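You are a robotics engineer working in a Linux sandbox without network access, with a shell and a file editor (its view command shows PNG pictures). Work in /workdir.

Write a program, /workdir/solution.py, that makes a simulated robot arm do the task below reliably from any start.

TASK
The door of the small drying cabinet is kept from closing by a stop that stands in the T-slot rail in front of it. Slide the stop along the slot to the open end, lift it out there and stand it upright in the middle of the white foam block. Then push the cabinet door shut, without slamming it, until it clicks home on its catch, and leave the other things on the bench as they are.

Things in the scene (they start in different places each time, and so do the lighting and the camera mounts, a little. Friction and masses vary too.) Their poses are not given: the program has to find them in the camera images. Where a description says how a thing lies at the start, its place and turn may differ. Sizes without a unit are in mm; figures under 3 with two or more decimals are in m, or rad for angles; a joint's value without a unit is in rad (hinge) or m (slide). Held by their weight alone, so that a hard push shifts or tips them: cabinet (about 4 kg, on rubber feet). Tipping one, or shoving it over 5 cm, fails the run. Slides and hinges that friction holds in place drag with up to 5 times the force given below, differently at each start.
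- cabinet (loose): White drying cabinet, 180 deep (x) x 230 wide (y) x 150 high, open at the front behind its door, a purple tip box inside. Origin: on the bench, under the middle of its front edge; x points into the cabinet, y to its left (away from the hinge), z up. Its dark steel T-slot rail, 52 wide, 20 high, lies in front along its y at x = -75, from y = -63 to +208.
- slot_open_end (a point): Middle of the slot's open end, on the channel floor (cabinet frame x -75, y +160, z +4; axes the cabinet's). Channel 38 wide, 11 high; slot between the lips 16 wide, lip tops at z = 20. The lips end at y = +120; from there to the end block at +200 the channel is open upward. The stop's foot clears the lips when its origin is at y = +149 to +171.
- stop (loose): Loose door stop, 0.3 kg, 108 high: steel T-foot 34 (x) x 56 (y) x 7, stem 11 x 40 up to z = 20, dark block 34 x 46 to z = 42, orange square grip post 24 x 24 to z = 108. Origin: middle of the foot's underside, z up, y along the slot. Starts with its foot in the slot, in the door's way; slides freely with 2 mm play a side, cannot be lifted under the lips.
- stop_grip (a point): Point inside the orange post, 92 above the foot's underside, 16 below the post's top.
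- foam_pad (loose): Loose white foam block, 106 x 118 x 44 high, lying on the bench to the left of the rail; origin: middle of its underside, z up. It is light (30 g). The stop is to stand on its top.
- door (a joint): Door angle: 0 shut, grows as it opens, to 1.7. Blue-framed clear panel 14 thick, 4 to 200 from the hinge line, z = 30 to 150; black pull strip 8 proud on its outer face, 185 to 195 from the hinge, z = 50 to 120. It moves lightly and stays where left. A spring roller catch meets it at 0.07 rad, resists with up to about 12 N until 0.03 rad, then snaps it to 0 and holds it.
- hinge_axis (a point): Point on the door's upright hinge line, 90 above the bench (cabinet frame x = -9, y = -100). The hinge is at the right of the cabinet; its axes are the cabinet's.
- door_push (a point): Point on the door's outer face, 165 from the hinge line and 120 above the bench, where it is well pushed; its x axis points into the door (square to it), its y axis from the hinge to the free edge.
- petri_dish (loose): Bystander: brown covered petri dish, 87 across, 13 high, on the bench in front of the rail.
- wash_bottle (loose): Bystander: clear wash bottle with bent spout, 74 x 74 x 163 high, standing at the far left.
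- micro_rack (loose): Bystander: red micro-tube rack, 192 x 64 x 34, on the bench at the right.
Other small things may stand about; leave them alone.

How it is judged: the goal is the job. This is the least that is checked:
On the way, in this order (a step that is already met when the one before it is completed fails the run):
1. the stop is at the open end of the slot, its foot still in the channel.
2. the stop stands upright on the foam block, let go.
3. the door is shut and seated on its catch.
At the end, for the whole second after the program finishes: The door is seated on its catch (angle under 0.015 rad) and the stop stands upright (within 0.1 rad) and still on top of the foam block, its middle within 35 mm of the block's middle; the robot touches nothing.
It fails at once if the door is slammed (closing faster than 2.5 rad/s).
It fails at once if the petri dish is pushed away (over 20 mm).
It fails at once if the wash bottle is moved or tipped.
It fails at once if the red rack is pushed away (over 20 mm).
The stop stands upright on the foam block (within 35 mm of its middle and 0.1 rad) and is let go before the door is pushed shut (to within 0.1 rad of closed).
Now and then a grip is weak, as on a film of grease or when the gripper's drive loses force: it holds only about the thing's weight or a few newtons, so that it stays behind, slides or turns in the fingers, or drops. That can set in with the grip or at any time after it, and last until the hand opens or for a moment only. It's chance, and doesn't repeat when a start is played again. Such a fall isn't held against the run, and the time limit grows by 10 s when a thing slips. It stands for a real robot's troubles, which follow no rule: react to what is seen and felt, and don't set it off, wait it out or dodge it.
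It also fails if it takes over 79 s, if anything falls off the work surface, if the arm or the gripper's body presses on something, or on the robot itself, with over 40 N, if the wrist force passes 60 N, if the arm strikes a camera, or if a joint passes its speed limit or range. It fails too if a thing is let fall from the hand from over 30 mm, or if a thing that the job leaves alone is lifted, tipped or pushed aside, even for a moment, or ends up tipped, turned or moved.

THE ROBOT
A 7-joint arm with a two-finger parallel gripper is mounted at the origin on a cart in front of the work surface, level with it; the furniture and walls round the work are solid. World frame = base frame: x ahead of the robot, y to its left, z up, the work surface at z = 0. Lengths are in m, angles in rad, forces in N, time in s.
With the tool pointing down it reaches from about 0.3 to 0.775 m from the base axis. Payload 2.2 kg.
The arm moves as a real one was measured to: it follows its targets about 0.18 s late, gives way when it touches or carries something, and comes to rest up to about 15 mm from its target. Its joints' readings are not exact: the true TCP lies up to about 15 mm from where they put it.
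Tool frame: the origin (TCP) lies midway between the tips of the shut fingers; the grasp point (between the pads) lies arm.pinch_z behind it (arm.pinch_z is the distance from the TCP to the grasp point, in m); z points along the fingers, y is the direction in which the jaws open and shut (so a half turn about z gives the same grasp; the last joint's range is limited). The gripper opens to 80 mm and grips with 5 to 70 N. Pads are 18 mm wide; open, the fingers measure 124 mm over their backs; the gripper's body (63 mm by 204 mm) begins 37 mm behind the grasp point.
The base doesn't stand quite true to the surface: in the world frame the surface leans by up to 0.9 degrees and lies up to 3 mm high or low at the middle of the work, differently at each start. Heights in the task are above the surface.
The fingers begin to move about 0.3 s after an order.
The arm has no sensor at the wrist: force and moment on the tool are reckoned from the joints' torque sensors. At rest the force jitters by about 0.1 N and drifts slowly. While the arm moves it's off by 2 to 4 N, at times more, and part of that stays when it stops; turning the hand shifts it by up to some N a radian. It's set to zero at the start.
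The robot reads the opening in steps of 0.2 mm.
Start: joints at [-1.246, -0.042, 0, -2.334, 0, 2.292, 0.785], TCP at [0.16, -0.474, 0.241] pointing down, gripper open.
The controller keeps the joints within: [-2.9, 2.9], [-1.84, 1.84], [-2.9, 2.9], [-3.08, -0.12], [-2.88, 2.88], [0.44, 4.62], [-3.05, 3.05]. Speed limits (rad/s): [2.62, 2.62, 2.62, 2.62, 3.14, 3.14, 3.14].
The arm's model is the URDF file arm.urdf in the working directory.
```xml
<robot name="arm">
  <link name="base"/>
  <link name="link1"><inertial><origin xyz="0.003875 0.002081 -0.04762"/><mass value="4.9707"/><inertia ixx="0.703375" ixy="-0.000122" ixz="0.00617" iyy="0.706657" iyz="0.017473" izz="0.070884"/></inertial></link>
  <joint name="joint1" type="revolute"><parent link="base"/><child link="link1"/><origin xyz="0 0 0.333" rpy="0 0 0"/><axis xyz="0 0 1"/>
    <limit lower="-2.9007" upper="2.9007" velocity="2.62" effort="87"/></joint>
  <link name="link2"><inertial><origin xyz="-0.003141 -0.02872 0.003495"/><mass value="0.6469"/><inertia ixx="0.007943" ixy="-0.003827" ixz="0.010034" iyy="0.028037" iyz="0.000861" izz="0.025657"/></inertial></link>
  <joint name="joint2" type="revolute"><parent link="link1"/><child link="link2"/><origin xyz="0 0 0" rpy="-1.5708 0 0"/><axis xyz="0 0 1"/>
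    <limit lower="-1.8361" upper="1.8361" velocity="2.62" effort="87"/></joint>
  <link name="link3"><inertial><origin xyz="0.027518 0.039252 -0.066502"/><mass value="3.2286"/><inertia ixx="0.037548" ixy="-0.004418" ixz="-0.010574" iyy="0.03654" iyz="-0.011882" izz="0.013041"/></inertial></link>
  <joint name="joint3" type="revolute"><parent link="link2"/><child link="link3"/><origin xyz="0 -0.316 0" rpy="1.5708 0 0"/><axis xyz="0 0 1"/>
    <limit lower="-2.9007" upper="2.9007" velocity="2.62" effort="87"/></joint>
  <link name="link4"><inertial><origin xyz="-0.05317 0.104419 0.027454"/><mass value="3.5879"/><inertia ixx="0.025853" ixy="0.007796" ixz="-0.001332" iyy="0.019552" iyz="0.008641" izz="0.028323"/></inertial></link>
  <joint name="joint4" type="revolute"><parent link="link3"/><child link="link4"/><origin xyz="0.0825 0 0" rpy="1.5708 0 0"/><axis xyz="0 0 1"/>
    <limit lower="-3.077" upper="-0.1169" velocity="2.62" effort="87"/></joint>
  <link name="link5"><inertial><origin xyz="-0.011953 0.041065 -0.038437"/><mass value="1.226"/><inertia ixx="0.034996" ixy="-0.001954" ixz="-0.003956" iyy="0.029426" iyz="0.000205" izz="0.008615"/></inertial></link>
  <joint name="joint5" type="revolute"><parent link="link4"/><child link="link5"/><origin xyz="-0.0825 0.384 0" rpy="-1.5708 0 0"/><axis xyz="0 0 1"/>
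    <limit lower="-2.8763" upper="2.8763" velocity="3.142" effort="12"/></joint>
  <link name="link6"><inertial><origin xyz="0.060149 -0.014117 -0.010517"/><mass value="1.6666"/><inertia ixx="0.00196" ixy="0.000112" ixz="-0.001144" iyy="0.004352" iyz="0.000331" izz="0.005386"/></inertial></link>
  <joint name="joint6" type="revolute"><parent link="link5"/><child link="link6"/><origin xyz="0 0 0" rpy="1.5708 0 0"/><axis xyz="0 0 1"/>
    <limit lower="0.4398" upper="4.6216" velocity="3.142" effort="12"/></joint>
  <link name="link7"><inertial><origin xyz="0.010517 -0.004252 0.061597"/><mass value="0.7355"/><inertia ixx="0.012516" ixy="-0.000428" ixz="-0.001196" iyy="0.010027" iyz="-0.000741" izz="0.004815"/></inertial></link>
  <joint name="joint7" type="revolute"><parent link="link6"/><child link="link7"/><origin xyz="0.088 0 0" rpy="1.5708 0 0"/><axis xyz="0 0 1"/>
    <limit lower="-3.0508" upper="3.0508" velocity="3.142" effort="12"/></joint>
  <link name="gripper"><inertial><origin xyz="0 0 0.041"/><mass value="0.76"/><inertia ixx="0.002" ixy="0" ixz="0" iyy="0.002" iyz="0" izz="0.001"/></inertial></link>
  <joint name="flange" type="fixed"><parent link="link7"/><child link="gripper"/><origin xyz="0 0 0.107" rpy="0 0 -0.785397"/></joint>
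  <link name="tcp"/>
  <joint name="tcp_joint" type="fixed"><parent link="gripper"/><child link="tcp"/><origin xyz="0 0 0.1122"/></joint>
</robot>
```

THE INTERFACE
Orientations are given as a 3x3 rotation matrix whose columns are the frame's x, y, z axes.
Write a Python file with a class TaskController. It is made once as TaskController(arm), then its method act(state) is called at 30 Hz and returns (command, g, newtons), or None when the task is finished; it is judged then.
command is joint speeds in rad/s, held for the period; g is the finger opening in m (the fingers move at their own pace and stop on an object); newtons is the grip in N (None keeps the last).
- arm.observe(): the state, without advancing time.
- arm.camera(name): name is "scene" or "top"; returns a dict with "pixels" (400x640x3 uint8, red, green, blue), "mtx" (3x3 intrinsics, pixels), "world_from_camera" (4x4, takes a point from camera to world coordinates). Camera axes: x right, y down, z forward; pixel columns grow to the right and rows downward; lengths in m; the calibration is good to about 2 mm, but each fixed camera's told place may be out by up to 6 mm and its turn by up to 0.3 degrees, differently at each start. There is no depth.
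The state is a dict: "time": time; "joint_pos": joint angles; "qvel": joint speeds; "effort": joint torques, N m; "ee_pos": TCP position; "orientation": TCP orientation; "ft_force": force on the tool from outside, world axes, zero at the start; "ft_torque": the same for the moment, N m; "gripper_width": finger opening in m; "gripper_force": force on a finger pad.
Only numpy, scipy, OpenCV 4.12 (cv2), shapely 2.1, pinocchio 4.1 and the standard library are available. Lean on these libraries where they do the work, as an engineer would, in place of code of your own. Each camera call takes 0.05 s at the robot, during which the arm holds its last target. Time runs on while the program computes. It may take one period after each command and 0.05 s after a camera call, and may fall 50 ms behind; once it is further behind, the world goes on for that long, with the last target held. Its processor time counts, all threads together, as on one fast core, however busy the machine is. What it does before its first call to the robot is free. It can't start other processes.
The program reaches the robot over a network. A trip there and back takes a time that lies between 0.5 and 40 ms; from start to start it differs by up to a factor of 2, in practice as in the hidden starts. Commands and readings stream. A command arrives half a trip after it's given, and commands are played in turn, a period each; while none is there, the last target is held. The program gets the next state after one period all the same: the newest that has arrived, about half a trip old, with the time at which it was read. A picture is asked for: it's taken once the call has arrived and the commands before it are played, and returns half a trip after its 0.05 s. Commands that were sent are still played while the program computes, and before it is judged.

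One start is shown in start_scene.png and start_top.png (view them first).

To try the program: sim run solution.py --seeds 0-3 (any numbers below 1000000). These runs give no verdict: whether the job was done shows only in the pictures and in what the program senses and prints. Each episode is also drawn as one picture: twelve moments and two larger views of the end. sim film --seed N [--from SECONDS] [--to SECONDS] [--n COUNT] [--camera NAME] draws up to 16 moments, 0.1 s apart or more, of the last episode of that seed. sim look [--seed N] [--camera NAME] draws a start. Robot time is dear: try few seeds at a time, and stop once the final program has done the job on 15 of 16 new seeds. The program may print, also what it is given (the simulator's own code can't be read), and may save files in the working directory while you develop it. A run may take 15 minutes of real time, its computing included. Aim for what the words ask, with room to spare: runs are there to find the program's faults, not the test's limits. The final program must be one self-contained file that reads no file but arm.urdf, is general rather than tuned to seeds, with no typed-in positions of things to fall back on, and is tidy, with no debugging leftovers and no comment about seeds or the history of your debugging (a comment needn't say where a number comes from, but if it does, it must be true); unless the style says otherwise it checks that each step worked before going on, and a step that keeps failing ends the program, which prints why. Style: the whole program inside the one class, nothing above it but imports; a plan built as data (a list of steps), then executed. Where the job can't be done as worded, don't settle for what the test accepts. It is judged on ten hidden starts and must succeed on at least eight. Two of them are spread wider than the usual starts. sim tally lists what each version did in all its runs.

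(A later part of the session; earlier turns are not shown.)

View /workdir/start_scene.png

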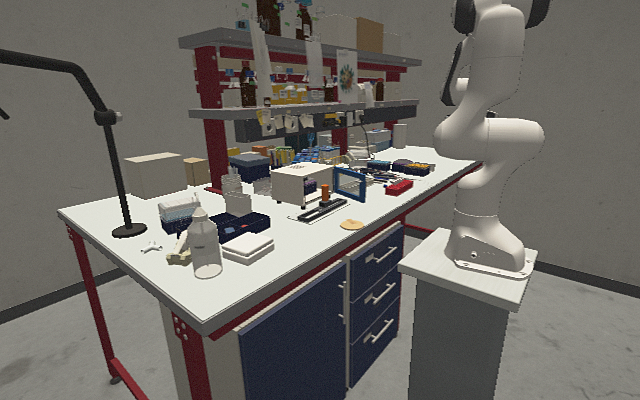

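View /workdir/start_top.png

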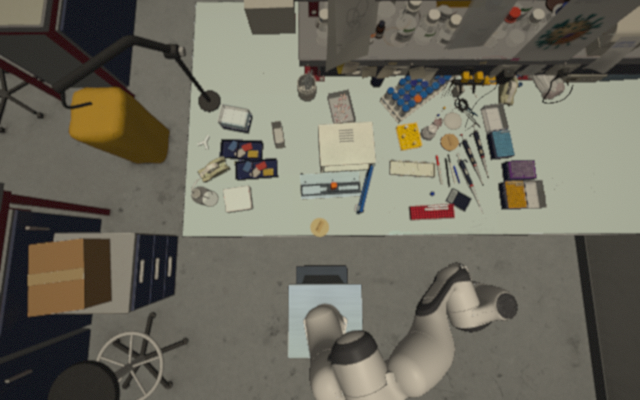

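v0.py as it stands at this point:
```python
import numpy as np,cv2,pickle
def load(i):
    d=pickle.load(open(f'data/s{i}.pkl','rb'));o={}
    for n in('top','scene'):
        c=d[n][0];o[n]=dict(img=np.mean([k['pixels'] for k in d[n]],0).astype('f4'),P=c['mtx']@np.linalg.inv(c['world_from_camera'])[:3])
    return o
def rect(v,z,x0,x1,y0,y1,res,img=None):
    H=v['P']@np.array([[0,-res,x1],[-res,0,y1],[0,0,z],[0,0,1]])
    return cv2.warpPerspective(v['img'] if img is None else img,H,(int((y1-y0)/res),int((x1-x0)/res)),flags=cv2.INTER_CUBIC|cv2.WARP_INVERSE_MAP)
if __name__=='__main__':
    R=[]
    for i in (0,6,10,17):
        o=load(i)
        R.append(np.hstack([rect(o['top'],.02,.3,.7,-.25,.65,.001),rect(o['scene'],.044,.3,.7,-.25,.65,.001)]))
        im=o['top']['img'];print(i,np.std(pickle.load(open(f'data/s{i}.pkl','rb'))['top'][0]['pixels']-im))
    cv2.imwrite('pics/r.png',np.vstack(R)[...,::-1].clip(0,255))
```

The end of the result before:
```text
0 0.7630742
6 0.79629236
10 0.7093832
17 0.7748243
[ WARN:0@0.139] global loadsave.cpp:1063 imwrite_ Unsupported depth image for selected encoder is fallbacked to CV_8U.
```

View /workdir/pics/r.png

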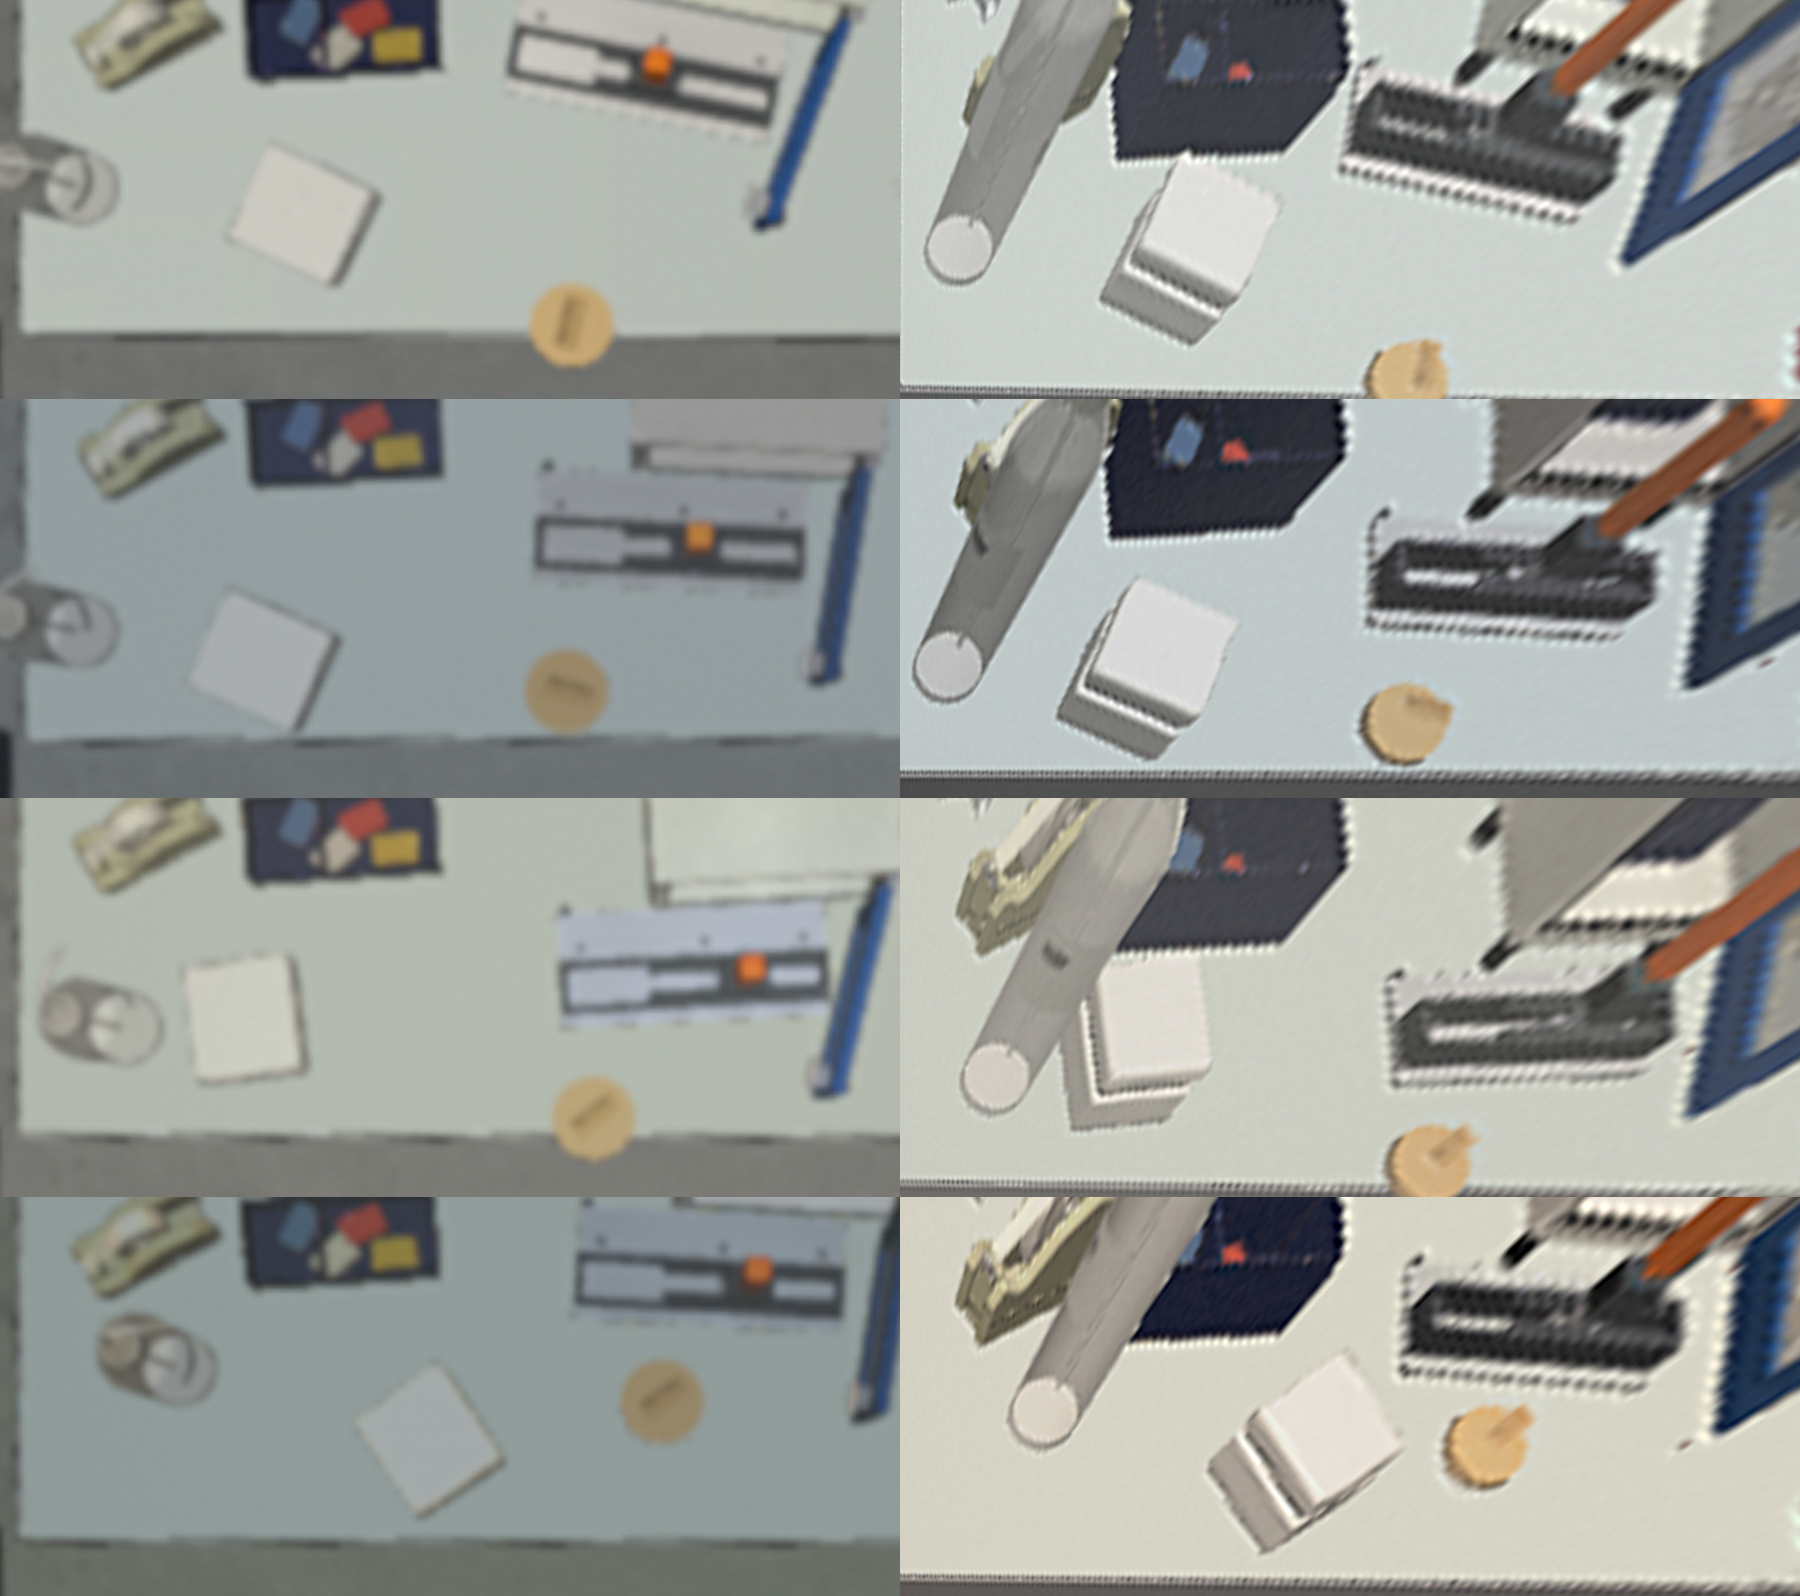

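```bash
cd /workdir; cat > v1.py <<'E'
import numpy as np,cv2,time
from v0 import load
def proj(v,p):
    h=np.asarray(p)@v['P'][:,:3].T+v['P'][:,3];return h[...,:2]/h[...,2:]
def onplane(v,uv,z):
    H=v['P']@np.array([[1,0,0],[0,1,0],[0,0,z],[0,0,1]]);h=np.linalg.solve(H,[*uv,1]);return np.r_[h[:2]/h[2],z]
def rz(a): c,s=np.cos(a),np.sin(a);return np.array([[c,-s,0],[s,c,0],[0,0,1]])
def plan(v,img,c,yaw,half,res):
    n=(2*np.round(np.array(half)/res)+1).astype(int);R=rz(yaw)
    o=c-R@np.r_[(n-1)/2*res,0]
    A=np.vstack([np.c_[R[:,0]*res,R[:,1]*res,o],[0,0,1]])
    return cv2.warpPerspective(img,v['P']@A,tuple(n),flags=cv2.INTER_LINEAR|cv2.WARP_INVERSE_MAP),A[:3]
def orange(img):
    r,g,b=img[...,0],img[...,1],img[...,2]
    return (r>1.45*g)&(g>1.15*b)&(r>70)&(g>.28*r)
def railtpl(res):
    X,Y=np.meshgrid(np.arange(-.036,.0361,res/4),np.arange(-.144,.1441,res/4));Y=Y+.0725
    d=(abs(X)<.0265)&(Y>-.063)&(Y<.208)&~((abs(X)<.007)&(Y>-.055)&(Y<.13))&~((abs(X)<.018)&(Y>.12)&(Y<.2))
    return cv2.GaussianBlur((~d).astype('f4'),(0,0),.003/res*4)[::4,::4].copy()
if __name__=='__main__':
  R=[]
  for i in range(20):
    o=load(i);t=o['top'];t0=time.time();g=t['img'][...,1]
    T=railtpl(.004);best=(-1,)
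    for yaw in np.arange(-.6,.61,.06):
        im,A=plan(t,g,np.array([.55,0,.012]),yaw,(.3,.45),.004)
        _,m,_,l=cv2.minMaxLoc(cv2.matchTemplate(im,T,cv2.TM_CCOEFF_NORMED))
        if m>best[0]: best=(m,yaw,A@[l[0]+(T.shape[1]-1)/2,l[1]+(T.shape[0]-1)/2,1])
    m,yaw,c=best
    n,lab,st,cen=cv2.connectedComponentsWithStats(orange(t['img']).astype('u1'))
    ps=[onplane(t,k,.079) for k in cen[1:]];p=min(ps,key=lambda p:np.linalg.norm(p-c))
    T=railtpl(.002);im,A=plan(t,g,c,yaw,(.036,.144),.002)
    yy=((np.arange(T.shape[0])*.002-.144)-(rz(yaw).T@(p-c))[1]);mask=np.repeat((abs(yy)>.038)[:,None],T.shape[1],1).astype('u1')
    cc,W=cv2.findTransformECC(T,im,np.eye(2,3,dtype='f4'),cv2.MOTION_EUCLIDEAN,(3,50,1e-5),mask,1)
    c=A@np.r_[W@[18,72,1],1];yaw+=np.arctan2(W[1,0],W[0,0])
    org=c-rz(yaw)@[-.075,.0725,.012]
    pl=rz(yaw).T@(p-org)
    im=t['img'];blue=np.clip((im[...,2]-im[...,0])/(im.sum(2)+1)-.1,0,.25)
    hinge=org+rz(yaw)@[-.009,-.1,0];th=np.arange(-.1,1.8,.005)
    rr,zz=np.meshgrid(np.linspace(.03,.19,20),[.05,.09,.14]);
    sc=[]
    for a in th:
        uv=proj(t,hinge+np.c_[0*rr.ravel(),rr.ravel(),zz.ravel()]@rz(yaw+a).T).astype('f4')
        sc.append(cv2.remap(blue,uv[None,:,0],uv[None,:,1],1).mean())
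    a=th[np.argmax(sc)]
    gap=pl[1]-.102-(-.1+.0975/np.tan(a)+.007/np.sin(a))
    print(i,'m%.2f cc%.2f'%(m,cc),org.round(3),'yaw %.3f'%yaw,'post',(pl*1000).round(1),'door %.2f'%a,'gap %.0f'%(gap*1000),'t%.2f'%(time.time()-t0))
E
python3 v1.py
```

```text
0 m0.84 cc0.95 [ 0.685 -0.078  0.   ] yaw -0.197 post [-75.3  60.2  79. ] door 1.44 gap 38 t0.03
1 m0.85 cc0.90 [ 0.625 -0.101  0.   ] yaw 0.181 post [-73.2  34.1  79. ] door 1.41 gap 9 t0.04
2 m0.84 cc0.94 [ 0.606 -0.08   0.   ] yaw -0.164 post [-74.8  50.4  79. ] door 1.36 gap 20 t0.04
3 m0.84 cc0.95 [ 0.593 -0.117  0.   ] yaw -0.037 post [-75.5  24.   79. ] door 1.49 gap 7 t0.03
4 m0.81 cc0.91 [ 0.617 -0.037  0.   ] yaw -0.036 post [-74.7  54.6  79. ] door 1.26 gap 14 t0.03
5 m0.76 cc0.92 [ 0.641 -0.14   0.   ] yaw -0.088 post [-74.2  30.6  79. ] door 1.29 gap -7 t0.03
6 m0.86 cc0.94 [ 0.624 -0.095  0.   ] yaw -0.045 post [-76.9  44.7  79. ] door 1.48 gap 27 t0.04
7 m0.85 cc0.96 [ 0.647 -0.061  0.   ] yaw -0.105 post [-77.3  57.2  79. ] door 1.52 gap 43 t0.04
8 m0.85 cc0.91 [ 0.612 -0.028  0.   ] yaw 0.117 post [-74.9  33.7  79. ] door 1.30 gap -3 t0.04
9 m0.79 cc0.92 [ 0.638 -0.09   0.   ] yaw 0.112 post [-83.1  62.4  79. ] door 1.28 gap 23 t0.03
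10 m0.82 cc0.92 [ 0.597 -0.113  0.   ] yaw 0.053 post [-73.8  21.2  79. ] door 1.33 gap -12 t0.03
11 m0.85 cc0.94 [ 0.698 -0.053  0.   ] yaw -0.183 post [-74.1  62.9  79. ] door 1.54 gap 50 t0.03
12 m0.83 cc0.93 [ 0.685 -0.123  0.   ] yaw -0.128 post [-76.   26.6  79. ] door 1.54 gap 14 t0.03
13 m0.81 cc0.95 [ 0.709 -0.072  0.   ] yaw -0.094 post [-73.4  61.7  79. ] door 1.55 gap 51 t0.03
14 m0.88 cc0.94 [ 0.618 -0.136  0.   ] yaw 0.176 post [-76.   63.9  79. ] door 1.34 gap 32 t0.03
15 m0.77 cc0.92 [ 0.696 -0.047  0.   ] yaw -0.094 post [-82.1  14.8  79. ] door 1.32 gap -20 t0.03
16 m0.82 cc0.90 [ 0.678 -0.039  0.   ] yaw -0.058 post [-73.9  15.3  79. ] door 1.27 gap -25 t0.03
17 m0.86 cc0.95 [ 0.685 -0.136  0.   ] yaw -0.054 post [-73.7  30.6  79. ] door 1.56 gap 20 t0.04
18 m0.85 cc0.94 [ 0.656 -0.061  0.   ] yaw -0.166 post [-75.6  42.7  79. ] door 1.40 gap 17 t0.03
19 m0.87 cc0.93 [ 0.602 -0.048  0.   ] yaw -0.173 post [-74.6  49.9  79. ] door 1.36 gap 20 t0.03
```

```bash
cd /workdir; cat > ex1.py <<'E'
import numpy as np, pickle, pinocchio as pin
def rz(a): c,s=np.cos(a),np.sin(a);return np.array([[c,-s,0],[s,c,0],[0,0,1]])
D=np.diag([1.,-1,-1])
class TaskController:
    def __init__(s,arm):
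        s.arm=arm;s.m=pin.buildModelFromUrdf('arm.urdf');s.d=s.m.createData();s.f=s.m.getFrameId('tcp');s.gen=None;s.log=[];s.pics=[];s.g=.08
    def fk(s,q): pin.framesForwardKinematics(s.m,s.d,q);return s.d.oMf[s.f].copy()
    def ik(s,q,p,R):
        q=q.copy()
        for _ in range(3):
            M=s.fk(q);e=np.r_[p-M.translation,pin.log3(R@M.rotation.T)]
            J=pin.computeFrameJacobian(s.m,s.d,q,s.f,pin.LOCAL_WORLD_ALIGNED);J[:,2]=0
            q+=np.linalg.lstsq(J,e,rcond=1e-4)[0]
        return q
    def tick(s,q):
        v=(q-s.q)*30;s.q=q;s.log.append((s.st,q,s.fk(q).translation.copy()));yield v,s.g,40
    def move(s,p,R,T,lin=False):
        M=s.fk(s.q);w=pin.log3(R@M.rotation.T);n=int(T*30)
        for k in range(1,n+1):
            u=k/n
            if not lin:u=u**3*(10-15*u+6*u*u)
            yield from s.tick(s.ik(s.q,M.translation+u*(p-M.translation),pin.exp3(u*w)@M.rotation))
    def wait(s,T):
        for _ in range(int(T*30)): yield from s.tick(s.q)
    def snap(s): s.pics.append(({n:s.arm.camera(n) for n in('top','scene')},s.st))
    def run(s):
        s.q=s.st['joint_pos'].copy();s.snap()
        p=np.array([.62,0,.2]);R=rz(-.197)@D
        yield from s.move(p,R,3);yield from s.wait(1.5);s.snap();s.g=0;yield from s.wait(1.5);s.snap()
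        for a in np.eye(3):
            yield from s.move(p+a*.03,R,2,True);yield from s.wait(.7);yield from s.move(p,R,2,True);yield from s.wait(.7)
        s.g=.08
        p=np.array([.47,.1,.10])
        yield from s.move(p+[0,0,.1],R,1.2);yield from s.move(p,R,1.2);yield from s.wait(1);s.snap()
        yield from s.move(p,rz(-1.2)@R,1.5);yield from s.wait(1);s.snap()
        pickle.dump((s.log,s.pics),open('data/ex1.pkl','wb'))
    def act(s,st):
        s.st=st
        if s.gen is None:s.gen=s.run()
        return next(s.gen,None)
E
time sim run ex1.py --seeds 0; python3 - <<'E'
import pickle,numpy as np,cv2
log,pics=pickle.load(open('data/ex1.pkl','rb'))
np.set_printoptions(precision=1,suppress=True,linewidth=200)
for k in range(0,len(log),8):
    st,q,p=log[k];print('%.2f'%st['time'],p*1000,(st['ee_pos']-p)*1000,st['ft_force'],(st['joint_pos']-q)*1000,'%.4f'%st['gripper_width'])
f=lambda a:cv2.resize(a[...,::-1],None,fx=3,fy=3,interpolation=cv2.INTER_CUBIC)
cv2.imwrite('pics/h.png',np.vstack([np.hstack([f(c['top']['pixels'][110:260,240:400]) for c,_ in pics[1:]]),np.hstack([f(c['scene']['pixels'][90:240,250:410]) for c,_ in pics[1:]])]))
try:
    import matplotlib;print('mpl')
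except: pass
E
```

View /workdir/pics/h.png

```text
seed 0: ran (29.91 s)
  peaks (forces smoothed over 0.04 s; joint_speed as a share of its limit): {'wrist_N': 1.21, 'joint_speed': 0.46}
seed 0 drawn, picture: /workdir/pics/film_21_0.png
1 run
0.00 [ 159.2 -472.7  240.4] [-0. -0.  0.] [0. 0. 0.] [-0.  0.  0.  0. -0. -0. -0.] 0.0805
0.37 [ 163.1 -468.6  240. ] [-4.  -4.   0.3] [-0.1 -0.2  0. ] [-10.1   6.6  -0.    8.9  -0.   -2.3  -1.1] 0.0805
0.63 [ 182.1 -449.2  238.4] [-18.  -19.4  -0.4] [-0.7 -0.7 -0.2] [-48.3  36.4  -0.   43.5  -0.1 -12.7  -8.1] 0.0801
0.90 [ 221.4 -408.9  234.9] [-32.5 -39.2  -2.8] [-1.1 -0.2 -0.8] [-97.2  74.6   0.   83.3  -0.3 -29.1 -29.6] 0.0801
1.17 [ 279.7 -349.   229.8] [-44.8 -55.1  -0.9] [-2.  -0.3  0. ] [-149.5   70.6    0.5   81.9   -0.5  -34.3  -55.6] 0.0801
1.43 [ 351.4 -275.5  223.5] [-52.7 -62.7   1.3] [-2.3 -0.2  0. ] [-184.3   21.1    2.2   32.4   -0.7  -31.9  -65.8] 0.0801
1.70 [ 427.8 -197.2  216.8] [-58.8 -60.7   5.3] [-3.  -0.8 -0.1] [-181.6  -63.7    3.8  -53.5   -0.7  -21.5  -53.6] 0.0801
1.97 [ 499.4 -123.7  210.6] [-65.9 -50.7   8.6] [-3.1  0.7 -0.6] [-144.3 -144.8    4.8 -152.1   -0.5    8.7  -25.2] 0.0801
2.23 [557.8 -63.8 205.4] [-57.3 -41.8   8. ] [-4.6 -0.1 -0.5] [ -98.9 -149.7    4.8 -180.2   -0.2   40.2   -4.7] 0.0801
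2.50 [597.1 -23.5 202. ] [-39.9 -27.1   2.8] [-3.7 -0.9 -1.7] [ -56.3 -112.6    4.8 -159.4   -0.1   64.5   10.1] 0.0801
2.77 [616.1  -4.  200.3] [-22.4 -10.7  -0.7] [-4.1 -0.4 -0.9] [ -23.3  -64.9    4.8 -103.3    0.    52.7   20.4] 0.0801
3.03 [620.  -0. 200.] [-8.8  0.2 -2.7] [-3.6 -0.6 -1.1] [ -4.7 -25.3   4.8 -49.7   0.1  36.6  22.8] 0.0801
3.30 [620.   0. 200.] [-4.7  1.7 -3.1] [-3.9 -1.5 -0.7] [ -2.2 -13.6   4.8 -32.8   0.1  30.6  22.3] 0.0801
3.57 [620.   0. 200.] [-4.6  1.7 -2.8] [-4.4 -1.4 -0.5] [ -2.2 -13.6   4.8 -31.9   0.1  29.8  22.2] 0.0801
3.83 [620.   0. 200.] [-4.6  1.7 -2.8] [-4.4 -1.5 -0.7] [ -2.2 -13.6   4.8 -31.9   0.1  29.8  22.1] 0.0801
4.10 [620.   0. 200.] [-4.6  1.7 -2.8] [-4.5 -1.4 -0.6] [ -2.2 -13.6   4.8 -31.9   0.1  29.8  22.1] 0.0801
4.37 [620.   0. 200.] [-4.6  1.7 -2.8] [-4.4 -1.3 -0.7] [ -2.2 -13.6   4.8 -31.9   0.1  29.8  22.1] 0.0801
4.73 [620.   0. 200.] [-4.6  1.7 -2.8] [-4.4 -1.4 -0.6] [ -2.2 -13.6   4.8 -31.9   0.1  29.8  22.1] 0.0801
5.00 [620.   0. 200.] [-4.6  1.7 -2.8] [-4.6 -1.3 -0.6] [ -2.2 -13.6   4.8 -31.9   0.1  29.8  22.1] 0.0801
5.27 [620.   0. 200.] [-4.6  1.7 -2.8] [-4.5 -1.4 -0.6] [ -2.2 -13.6   4.8 -31.9   0.1  29.8  22.1] 0.0576
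5.53 [620.   0. 200.] [-4.6  1.7 -2.8] [-4.5 -1.4 -0.8] [ -2.2 -13.6   4.8 -31.9   0.1  29.8  22.1] 0.0311
5.80 [620.   0. 200.] [-4.6  1.7 -2.8] [-4.5 -1.3 -0.7] [ -2.2 -13.6   4.8 -31.9   0.1  29.8  22.1] 0.0044
6.07 [620.   0. 200.] [-4.6  1.7 -2.8] [-4.5 -1.4 -0.6] [ -2.2 -13.6   4.8 -31.9   0.1  29.8  22.1] 0.0005
6.43 [622.5   0.  200. ] [-7.   1.7 -2.8] [-4.6 -1.4 -0.7] [ -2.2 -20.4   4.8 -42.2   0.1  33.3  22.1] 0.0005
6.70 [626.5   0.  200. ] [-8.7  1.7 -2.1] [-4.5 -0.5 -0.7] [ -2.2 -26.2   4.8 -49.4   0.1  35.   22.1] 0.0005
6.97 [630.5   0.  200. ] [-8.7  1.7 -2.2] [-5.5 -0.6 -0.5] [ -2.2 -26.3   4.8 -50.    0.1  35.5  22.1] 0.0005
7.23 [634.5   0.  200. ] [-8.7  1.7 -2.4] [-4.8 -0.  -0.7] [ -2.2 -26.1   4.8 -50.2   0.1  35.8  22.1] 0.0005
7.50 [638.5   0.  200. ] [-8.7  1.7 -2.4] [-4.  -1.1 -0.8] [ -2.2 -26.3   4.8 -50.6   0.1  35.9  22.1] 0.0005
7.77 [642.5   0.  200. ] [-8.7  1.7 -2.4] [-3.5 -0.2 -1.1] [ -2.2 -26.4   4.8 -51.    0.1  36.   22.1] 0.0005
8.03 [646.5   0.  200. ] [-8.7  1.7 -2.4] [-4.  -0.7 -0.5] [ -2.2 -26.6   4.8 -51.4   0.1  36.2  22.1] 0.0005
8.30 [650.  -0. 200.] [-8.2  1.7 -2.5] [-4.7 -1.   0.1] [ -2.2 -25.3   4.8 -49.6   0.1  35.5  22.1] 0.0005
8.57 [650.  -0. 200.] [-5.1  1.7 -2.7] [-4.6 -0.9  0.2] [ -2.2 -16.3   4.8 -36.1   0.1  30.9  22. ] 0.0005
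8.83 [650.  -0. 200.] [-4.7  1.7 -2.8] [-4.8 -1.1  0. ] [ -2.2 -14.9   4.8 -34.3   0.1  30.3  22. ] 0.0005
9.10 [648.  -0. 200.] [-2.7  1.7 -2.8] [-4.9 -1.1  0. ] [ -2.2  -9.2   4.8 -25.1   0.1  26.9  22. ] 0.0005
9.37 [644.  -0. 200.] [ 1.3  1.7 -2.8] [-4.7 -1.2  0.1] [-2.2  2.2  4.8 -7.3  0.1 20.2 22. ] 0.0005
9.63 [640.   0. 200.] [ 5.2  1.7 -2.8] [-4.8 -1.2  0. ] [-2.2 13.4  4.8 10.4  0.1 13.6 22. ] 0.0005
9.90 [636.   0. 200.] [ 8.2  1.7 -4. ] [-4.6 -1.6  0.8] [-2.2 24.6  4.8 25.2  0.1  7.2 22. ] 0.0005
10.17 [632.  -0. 200.] [ 9.7  1.7 -6.6] [-3.9 -0.9  0.5] [-2.2 35.4  4.8 36.1  0.1  1.1 22. ] 0.0005
10.43 [628.   0. 200.] [ 9.9  1.7 -7. ] [-3.8 -1.3 -0.2] [-2.2 38.7  4.8 40.9  0.1 -5.  22. ] 0.0005
10.70 [624.   0. 200.] [ 9.3  1.7 -6.3] [-3.5 -0.9  0.2] [ -2.2  37.8   4.8  42.    0.1 -10.9  22. ] 0.0005
10.97 [620.  -0. 200.] [ 8.6  1.7 -6.1] [-3.8 -0.6 -0.3] [ -2.2  37.5   4.8  43.2   0.1 -16.8  22. ] 0.0005
11.23 [620.  -0. 200.] [ 4.7  1.7 -5.8] [-4.7 -1.2 -1.2] [ -2.2  28.    4.8  30.2   0.1 -16.8  22. ] 0.0005
11.50 [620.  -0. 200.] [ 4.   1.7 -5.6] [-5.1 -1.2 -1.4] [ -2.2  26.2   4.8  27.9   0.1 -16.5  22. ] 0.0005
11.77 [620.    1.5 200. ] [ 4.   0.2 -5.7] [-5.  -1.2 -1.3] [ -4.6  26.1   4.8  27.6   0.1 -16.3  19.6] 0.0005
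12.03 [620.    5.5 200. ] [ 4.  -2.8 -5.7] [-4.6 -1.7 -1.6] [ -9.5  26.1   4.8  27.5   0.1 -16.3  13.2] 0.0005
12.30 [620.    9.5 200. ] [ 4.  -2.7 -5.7] [-5.2 -0.8 -0.8] [ -9.3  26.    4.8  27.3   0.  -16.2   6.7] 0.0005
12.57 [620.   13.5 200. ] [ 3.9 -2.9 -5.7] [-4.2 -0.9 -0.5] [ -9.6  25.8   4.8  27.    0.1 -16.1   0.3] 0.0005
12.83 [620.   17.5 200. ] [ 3.8 -3.2 -5.7] [-3.5 -1.  -0.2] [-10.2  25.5   4.8  26.6   0.1 -16.   -6.2] 0.0005
13.10 [620.   21.5 200. ] [ 3.7 -3.4 -5.7] [-3.6 -1.4 -0.1] [-10.6  25.1   4.8  26.1   0.1 -15.8 -12.6] 0.0005
13.37 [620.   25.5 200. ] [ 3.6 -3.7 -5.7] [-5.1 -2.2  0. ] [-11.1  24.7   4.8  25.5   0.1 -15.6 -19.1] 0.0005
13.63 [620.   29.5 200. ] [ 3.5 -4.  -5.7] [-5.  -2.4 -0.5] [-11.5  24.2   4.8  24.7   0.1 -15.3 -24.9] 0.0005
13.90 [620.  30. 200.] [ 3.3 -0.9 -5.7] [-4.9 -0.9 -0. ] [ -6.6  24.2   4.8  24.6   0.1 -15.3 -21.2] 0.0005
14.17 [620.  30. 200.] [ 3.3 -0.5 -5.7] [-5.1 -1.1  0.1] [ -5.9  24.2   4.8  24.6   0.1 -15.3 -20.7] 0.0005
14.43 [620.  29. 200.] [ 3.3  0.5 -5.7] [-5.1 -1.3 -0.1] [ -4.3  24.3   4.8  24.8   0.1 -15.3 -19. ] 0.0005
14.70 [620.  25. 200.] [ 3.3  4.4 -5.7] [-5.2 -1.2 -0. ] [  2.1  24.8   4.7  25.5   0.1 -15.5 -12.6] 0.0005
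14.97 [620.  21. 200.] [ 3.4  6.1 -5.7] [-4.8 -1.1 -0.1] [  8.4  25.2   1.2  26.2   0.1 -15.7  -6.2] 0.0005
15.23 [620.  17. 200.] [ 3.6  6.5 -5.7] [-4.9 -1.4  0.3] [ 10.2  25.5  -0.   26.7   0.1 -15.9   0.3] 0.0005
15.50 [620.  13. 200.] [ 3.7  6.6 -5.7] [-5.3 -1.4 -0.4] [ 10.5  25.8  -0.   27.1   0.1 -16.    6.7] 0.0005
15.77 [620.   9. 200.] [ 3.8  6.9 -5.7] [-3.7 -0.6 -0.7] [ 11.   26.   -0.   27.4   0.1 -16.1  13.2] 0.0005
16.03 [620.   5. 200.] [ 3.9  7.2 -5.7] [-4.2 -0.  -0.5] [ 11.5  26.1  -0.   27.6   0.1 -16.2  19.6] 0.0005
16.30 [620.   1. 200.] [ 4.   7.4 -5.7] [-4.8 -0.5 -0.2] [ 12.   26.2  -0.   27.6   0.1 -16.2  26.1] 0.0005
16.57 [620.  -0. 200.] [ 4.   4.8 -5.7] [-4.  -0.2 -0.5] [  7.7  26.2  -0.   27.7   0.1 -16.2  25.5] 0.0005
16.83 [620.  -0. 200.] [ 4.   4.1 -5.7] [-4.5  0.  -0.7] [  6.6  26.2  -0.   27.6   0.1 -16.2  24.8] 0.0005
17.10 [620.   -0.  200.5] [ 4.   4.1 -6.2] [-4.3 -0.1 -0.6] [  6.6  26.9  -0.   27.3   0.1 -15.1  24.8] 0.0005
17.37 [620.   -0.  204.5] [ 4.2  4.1 -9.4] [-4.3 -0.9 -0.9] [ 6.6 31.3 -0.  24.5  0.1 -6.7 24.8] 0.0005
17.63 [620.   -0.  208.5] [ 5.   4.1 -9.6] [-5.3 -1.7 -2.5] [ 6.6 30.8 -0.  21.6  0.1  1.9 24.8] 0.0005
17.90 [620.   -0.  212.5] [ 5.8  4.1 -9.7] [-5.1 -0.5 -1.9] [ 6.6 30.1 -0.  18.6  0.1 10.4 24.8] 0.0005
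18.17 [620.    0.  216.5] [  6.6   4.1 -10.1] [-3.9 -0.6 -1.1] [ 6.6 29.8 -0.  15.4  0.1 19.  24.8] 0.0005
18.43 [620.   -0.  220.5] [  6.7   4.1 -10.5] [-4.4 -2.1 -0.5] [ 6.6 29.  -0.  12.1  0.1 24.7 24.7] 0.0005
18.70 [620.    0.  224.5] [  6.    4.1 -10.6] [-4.4 -1.4 -0.9] [ 6.6 27.  -0.   8.7  0.1 26.2 24.7] 0.0005
18.97 [620.    0.  228.5] [  5.3   4.1 -10.8] [-3.7 -1.9 -1. ] [ 6.6 25.  -0.   5.2  0.  27.7 24.7] 0.0005
19.23 [620.  -0. 230.] [ 4.6  4.1 -8.6] [-3.9 -0.7 -0.8] [ 6.6 19.9 -0.   3.8  0.  24.1 24.7] 0.0005
19.50 [620.  -0. 230.] [ 4.4  4.1 -7.4] [-4.4 -1.1 -1.5] [ 6.6 17.7 -0.   3.8  0.1 22.2 24.7] 0.0005
19.77 [620.  -0. 230.] [ 4.4  4.1 -7.4] [-4.2 -0.9 -1.3] [ 6.6 17.7 -0.   3.8  0.  22.1 24.7] 0.0005
20.03 [620.   0. 226.] [ 4.4  4.1 -3.4] [-4.2 -1.  -1.3] [ 6.6 12.6 -0.   7.4  0.1 13.4 24.7] 0.0005
20.30 [620.  -0. 222.] [4.  4.1 0.2] [-4.2 -1.  -1. ] [ 6.6  7.4 -0.   9.9  0.1  4.8 24.7] 0.0005
20.57 [620.  -0. 218.] [2.  4.1 1.9] [-3.2 -1.4 -0.8] [ 6.6  2.1 -0.   8.   0.  -3.9 24.7] 0.0005
20.83 [620.   0. 214.] [0.1 4.1 3.3] [-3.6 -1.2  0.3] [  6.6  -2.5  -0.    6.6   0.1 -12.5  24.7] 0.0005
21.10 [620.   0. 210.] [-1.   4.1  3.7] [-4.3 -0.9  0.1] [  6.6  -3.1  -0.    8.2   0.1 -21.   24.7] 0.0005
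21.37 [620.   0. 206.] [-1.2  4.1  3.7] [-4.7 -0.4  1.2] [  6.6  -2.8  -0.    9.2   0.1 -23.4  24.7] 0.0005
21.63 [620.   0. 202.] [-1.1  4.1  3.6] [-4.2 -0.6 -1. ] [  6.6  -2.7  -0.    9.2   0.1 -23.4  24.7] 0.0005
21.90 [620.  -0. 200.] [-1.1  4.1  1.7] [-4.  -0.5  0.1] [  6.6   0.1  -0.    7.8   0.1 -19.2  24.7] 0.0005
22.17 [620.  -0. 200.] [-1.1  4.1  0. ] [-4.5 -0.5  0.3] [  6.6   2.7  -0.    7.2   0.1 -16.5  24.7] 0.0005
22.43 [620.  -0. 200.] [-1.1  4.1  0. ] [-4.5 -0.3  0.3] [  6.6   2.7  -0.    7.2   0.1 -16.4  24.7] 0.0005
22.70 [611.9   5.4 200. ] [ 7.  -1.3 -0. ] [-4.4 -0.3  0.1] [ -2.1  24.5  -0.   40.4   0.1 -27.7  15.9] 0.0005
22.97 [568.   34.7 200. ] [ 43.7 -26.3  -6.2] [-3.2 -3.4  0.2] [-47.2 129.4  -0.  177.8   0.  -63.7 -36.3] 0.0129
23.23 [507.9  74.7 200. ] [ 62.6 -32.3  -9.7] [-3.7 -0.9 -0. ] [-72.  178.1   0.2 224.3   0.  -67.1 -86.4] 0.0394
23.50 [473.2  97.8 200. ] [ 37.4 -11.8  -5.9] [-5.1 -0.7 -0.6] [-38.6 111.4   1.6 132.    0.  -42.8 -57.2] 0.0661
23.77 [470.  100.  199.5] [ 6.4  1.5 -3.3] [-5.1 -0.9 -0.6] [ -1.7  31.9   2.   34.9   0.  -22.3 -20.2] 0.0799
24.03 [470.  100.  182.9] [ 2.2  0.9 12. ] [-3.5 -1.  -1. ] [ -1.2 -11.6   1.9  28.1   0.  -55.6 -19.3] 0.0801
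24.30 [470.  100.  144.8] [-0.9  0.2 35.8] [-4.7 -1.7  0.4] [  -1.2  -79.9    1.9   16.6    0.  -102.   -19.2] 0.0801
24.57 [470.  100.  110.4] [-2.1 -0.  30.6] [-4.   0.   0.6] [ -1.2 -79.2   1.9  -0.2   0.1 -83.7 -19.3] 0.0801
24.83 [470. 100. 100.] [-2.8 -0.2  6.2] [-4.3 -1.3 -0.8] [ -1.2 -19.5   1.9  -2.1   0.1 -28.1 -19.3] 0.0801
25.10 [470. 100. 100.] [-3.5 -0.3 -1.7] [-4.3 -1.5 -0.5] [ -1.2   0.3   1.9  -2.1   0.1 -10.5 -19.3] 0.0801
25.37 [470. 100. 100.] [-3.4 -0.3 -1.7] [-4.3 -1.4 -0.6] [ -1.2   0.3   1.9  -2.1   0.1 -10.1 -19.3] 0.0801
25.63 [470. 100. 100.] [-3.4 -0.3 -1.7] [-4.3 -1.5 -0.5] [ -1.2   0.3   1.9  -2.1   0.1 -10.1 -19.3] 0.0801
25.90 [470. 100. 100.] [-3.4 -0.3 -1.7] [-4.3 -1.4 -0.4] [ -1.2   0.3   1.9  -2.1   0.1 -10.1 -19.4] 0.0801
26.27 [470. 100. 100.] [-3.4 -0.3 -1.7] [-4.5 -1.6 -0.8] [ -1.2   0.3   1.9  -2.1   0.1 -10.1 -82.5] 0.0801
26.53 [470. 100. 100.] [-3.4 -0.3 -1.7] [-4.5 -0.7 -0. ] [  -1.1    0.3    1.9   -2.1    0.1  -10.1 -237.6] 0.0801
26.80 [470. 100. 100.] [-3.4 -0.3 -1.7] [-2.6 -0.4  0.4] [  -1.1    0.3    1.9   -2.1    0.1  -10.1 -332.3] 0.0801
27.07 [470. 100. 100.] [-3.4 -0.3 -1.7] [-1.1  0.3 -1. ] [  -1.2    0.3    1.9   -2.1    0.1  -10.1 -284. ] 0.0801
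27.33 [470. 100. 100.] [-3.4 -0.3 -1.7] [-0.1  0.4 -1.1] [  -1.2    0.3    1.9   -2.1    0.1  -10.1 -132.2] 0.0801
27.60 [470. 100. 100.] [-3.4 -0.3 -1.7] [-0.2  0.9  0.3] [ -1.1   0.3   1.9  -2.1   0.1 -10.1 -32. ] 0.0801
27.87 [470. 100. 100.] [-3.4 -0.3 -1.7] [-0.6  0.5 -0.1] [ -1.2   0.3   1.9  -2.1   0.1 -10.1 -20.2] 0.0801
28.13 [470. 100. 100.] [-3.4 -0.3 -1.7] [-0.7  0.6  0. ] [ -1.2   0.3   1.9  -2.1   0.1 -10.1 -19.4] 0.0801
28.40 [470. 100. 100.] [-3.4 -0.3 -1.7] [-0.7  0.6  0. ] [ -1.2   0.3   1.9  -2.1   0.1 -10.1 -19.3] 0.0801

real	0m21.445s
user	0m0.025s
sys	0m0.000s
```

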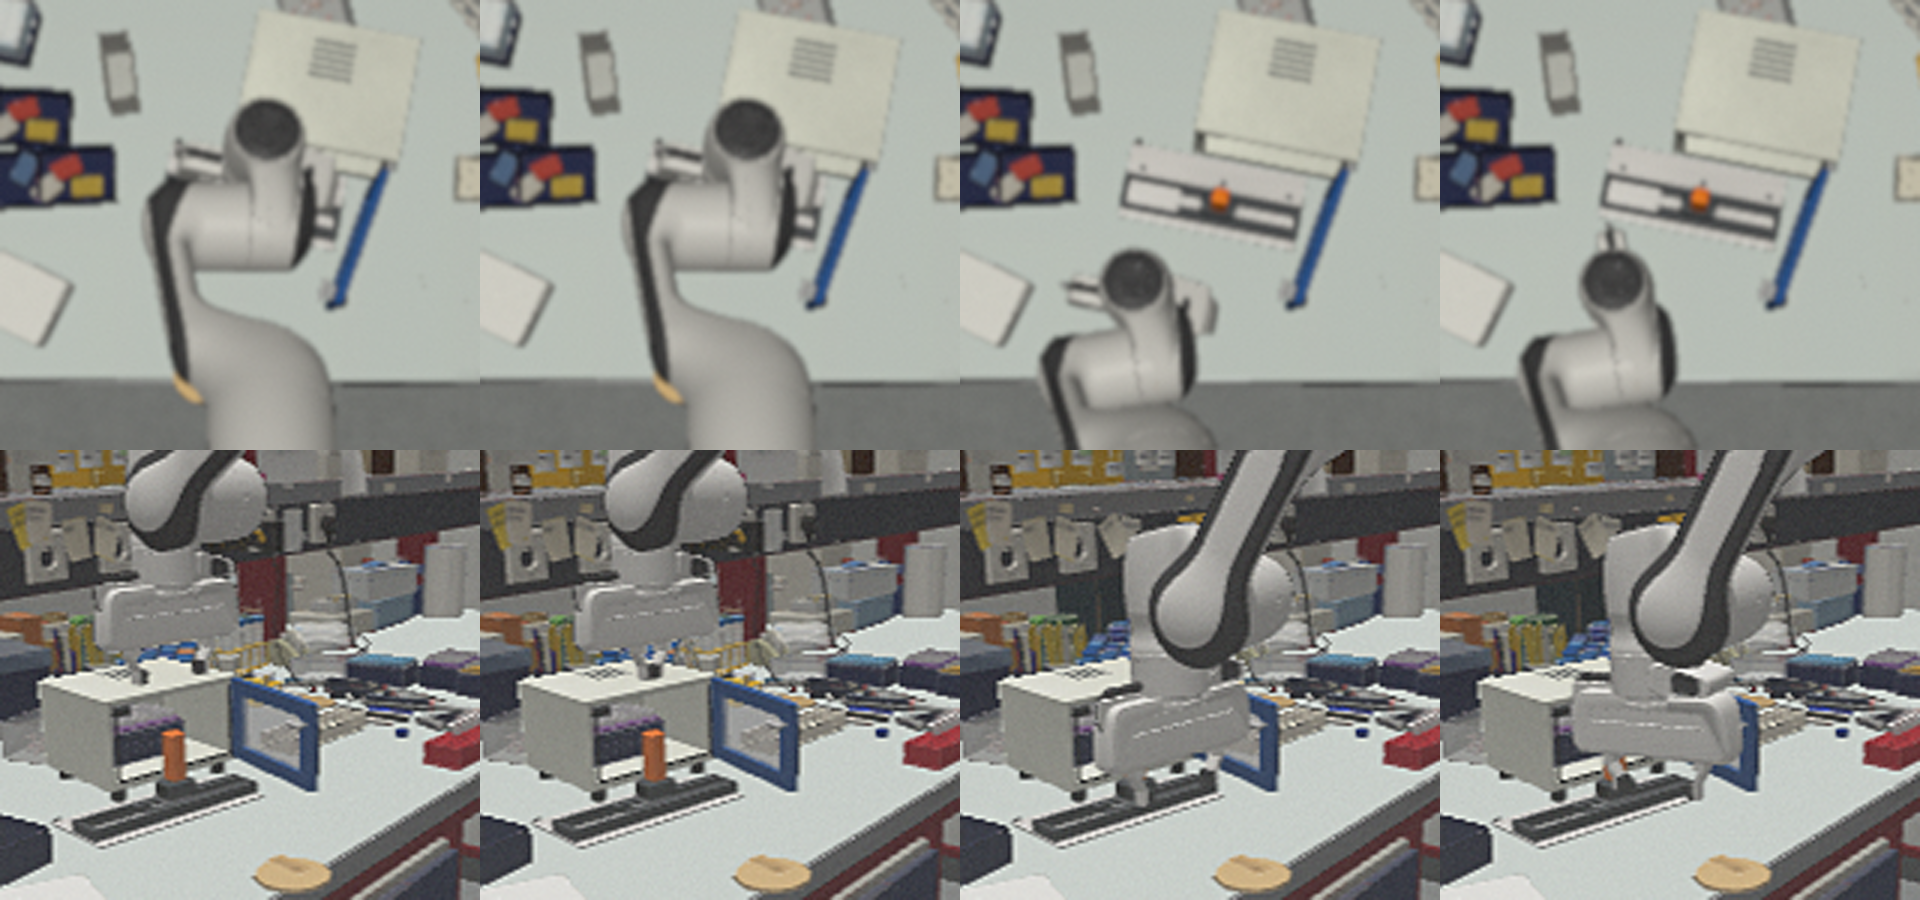

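```bash
cd /workdir; cat > idn.py <<'E'
import pickle,numpy as np,pinocchio as pin
from scipy.optimize import least_squares
np.set_printoptions(precision=3,suppress=True,linewidth=200)
log,pics=pickle.load(open('data/ex1.pkl','rb'))
m=pin.buildModelFromUrdf('arm.urdf');d=m.createData();f=m.getFrameId('tcp')
t=np.array([l[0]['time'] for l in log]);q=np.array([l[0]['joint_pos'] for l in log]);qt=np.array([l[1] for l in log]);v=np.array([l[0]['qvel'] for l in log])
print(np.unique(np.diff(t).round(3),return_counts=True))
J=np.array([pin.computeFrameJacobian(m,d,x,f,pin.LOCAL_WORLD_ALIGNED) for x in q])
a=np.gradient(v,axis=0)*30;M=np.array([pin.crba(m,d,x).copy() for x in q])
k=np.arange(len(t))
def tau(p):
    qd=np.array([np.interp(k-p[0],k,qt[:,j]) for j in range(7)]).T
    e=qd-q;Kq=np.array([40,30,50,25,35,25,10.])
    K=np.diag(Kq)+np.einsum('nij,i,nik->njk',J,np.r_[[p[1]]*3,[p[2]]*3],J)
    D=np.diag(p[3:10])+np.einsum('nij,i,nik->njk',J,np.r_[[p[10]]*3,[p[11]]*3],J)
    return np.einsum('njk,nk->nj',K,e)-np.einsum('njk,nk->nj',D,v)-np.einsum('njk,nk->nj',M,a)
mv=abs(v)>.012
def res(p): return ((tau(p)-p[12:19]*np.sign(v)-p[19:26])*mv).ravel()
r=least_squares(res,np.r_[1.5,400,15,[4]*7,37,2,[1]*7,[0]*7],loss='soft_l1',f_scale=.1)
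print(r.x[:3],r.x[3:10],r.x[10:12],'fric',r.x[12:19],'bias',r.x[19:],mv.sum(0),np.sqrt((r.fun.reshape(-1,7)**2).sum(0)/mv.sum(0).clip(1)))
T=tau(r.x)
for i in range(0,len(t),25): print('%.1f'%t[i],T[i],v[i])
E
python3 idn.py
```

```text
(array([0.033, 0.133]), array([838,   4]))
[  2.821 309.057  13.311] [  3.753   5.444 -11.997   4.935 651.971   2.574   0.991] [34.64   1.897] fric [   0.599    0.849  450.933    0.937 -442.554    0.552    0.49 ] bias [ -0.345  -0.94  449.898   0.696  -0.      0.029  -0.003] [212 322   6 266   0 244 122] [0.209 0.138 0.014 0.214 0.    0.146 0.071]
0.0 [-0.096 -0.003 -0.127  0.012 -0.642 -0.019 -0.01 ] [-0.002 -0.001 -0.002  0.     0.001  0.004  0.001]
0.9 [ 0.135 -1.471 -0.552 -0.226  0.856  0.491  0.525] [ 0.379 -0.139 -0.001 -0.204 -0.001  0.039  0.005]
1.8 [ 0.372 -0.066 -0.452  1.837  0.501  0.783  0.494] [ 0.889  0.081  0.002  0.04  -0.     0.105  0.238]
2.6 [ 0.331  0.068 -0.156  1.489 -0.058 -0.455 -0.038] [ 0.268  0.401  0.001  0.515 -0.    -0.132  0.001]
3.4 [ 0.041 -0.23  -0.297  1.615  0.378 -0.52  -0.485] [ 0.001  0.     0.002  0.002 -0.001  0.     0.001]
4.3 [-0.005 -0.179 -0.362  1.619  0.135 -0.505 -0.488] [-0.001 -0.001 -0.001  0.001 -0.001 -0.001  0.   ]
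5.2 [ 0.069 -0.229 -0.308  1.665 -1.008 -0.488 -0.486] [-0.001  0.002 -0.002 -0.002  0.001  0.    -0.001]
6.0 [ 0.042 -0.242 -0.309  1.66   0.378 -0.484 -0.481] [ 0.002 -0.     0.    -0.001 -0.001 -0.002  0.   ]
7.0 [-0.099 -0.03  -0.438  1.619  0.617 -0.495 -0.482] [ 0.002  0.044 -0.     0.065 -0.001 -0.02   0.001]
7.8 [ 0.109 -0.084 -0.27   1.681  0.28  -0.479 -0.482] [-0.001  0.042 -0.     0.064 -0.001 -0.023 -0.001]
8.6 [ 0.077 -0.063 -0.299  1.63  -1.367 -0.496 -0.487] [-0.001  0.009  0.     0.011  0.002 -0.004 -0.001]
9.5 [-0.068 -0.526 -0.42   0.29   1.091 -0.65  -0.481] [ 0.001 -0.001 -0.001 -0.    -0.002 -0.    -0.   ]
10.3 [ 0.109 -1.785 -0.276 -0.494 -1.321 -0.236 -0.489] [ 0.    -0.033 -0.    -0.048  0.002 -0.001  0.   ]
11.1 [ 0.067 -2.014 -0.294 -0.156  1.373  0.506 -0.48 ] [-0.001 -0.037  0.    -0.048 -0.002 -0.003 -0.   ]
12.0 [ 0.296 -1.895 -0.151 -0.221 -0.197  0.478 -0.409] [ 0.01   0.001 -0.     0.     0.     0.002  0.001]
12.8 [ 0.227 -1.829 -0.236 -0.199 -0.295  0.489  0.072] [ 0.023 -0.     0.001 -0.001  0.     0.001  0.   ]
13.6 [ 0.307 -1.802 -0.225 -0.086  0.74   0.514  0.475] [ 0.024  0.001 -0.001 -0.002 -0.001  0.001  0.012]
14.5 [ 0.124 -1.793 -0.339 -0.117  0.64   0.507  0.46 ] [-0.002  0.001  0.001  0.002 -0.001 -0.002 -0.   ]
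15.3 [-0.995 -1.968 -0.746 -0.148 -1.163  0.486  0.072] [-0.023 -0.001  0.001  0.001  0.002  0.    -0.   ]
16.1 [-0.864 -1.857 -0.611 -0.248  0.192  0.48  -0.385] [-0.023  0.    -0.001 -0.001 -0.001 -0.     0.001]
17.0 [-0.804 -1.755 -0.575 -0.317 -1.419  0.464 -0.496] [-0.     0.    -0.001  0.001  0.002  0.     0.   ]
17.8 [-0.798 -1.669 -0.575 -0.405 -1.753 -0.34  -0.493] [ 0.001 -0.021 -0.002  0.003  0.002  0.002 -0.   ]
18.6 [-0.852 -1.823 -0.596 -0.02  -0.059 -0.79  -0.486] [ 0.    -0.027 -0.    -0.    -0.    -0.026 -0.001]
19.5 [-0.872 -1.692 -0.586  0.286 -1.473 -0.754 -0.485] [-0.     0.     0.003 -0.     0.002 -0.001 -0.   ]
20.3 [-0.741 -0.525 -0.511 -0.292 -1.479 -0.437 -0.499] [-0.003 -0.001 -0.001 -0.013  0.002  0.     0.001]
21.1 [-0.752 -0.22  -0.498  0.1   -0.823  0.678 -0.486] [ 0.001  0.023  0.001 -0.005  0.001  0.012  0.   ]
22.0 [-0.62  -0.18  -0.43   0.077 -0.162  0.627 -0.497] [-0.001  0.015 -0.002 -0.004 -0.     0.017  0.001]
22.8 [ 0.485 -1.854  0.41  -0.32   0.756  0.497 -0.39 ] [ 0.004 -0.003 -0.    -0.051 -0.001  0.043  0.001]
23.6 [ 0.43  -1.907  0.332  0.072  0.319  0.577  0.419] [ 0.161 -0.327 -0.002 -0.401 -0.     0.087  0.159]
24.5 [-0.279 -0.322 -0.415  0.195 -0.459  0.671  0.454] [ 0.     0.361  0.001 -0.067  0.001  0.422  0.001]
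25.3 [-0.226 -0.715 -0.363  0.998  0.746  0.712  0.459] [-0.001  0.     0.001 -0.002 -0.001  0.     0.   ]
26.2 [-0.304 -0.726 -0.447  0.951  1.699  0.704  0.532] [-0.001  0.001  0.     0.002 -0.002 -0.002  0.073]
27.1 [ 0.072 -0.682 -0.059  0.973 -0.203  0.708  0.413] [-0.001  0.     0.002 -0.001  0.    -0.001  1.359]
27.9 [-0.255 -0.703 -0.418  0.987  0.257  0.702  0.457] [ 0.001  0.    -0.001 -0.001 -0.     0.     0.006]
```

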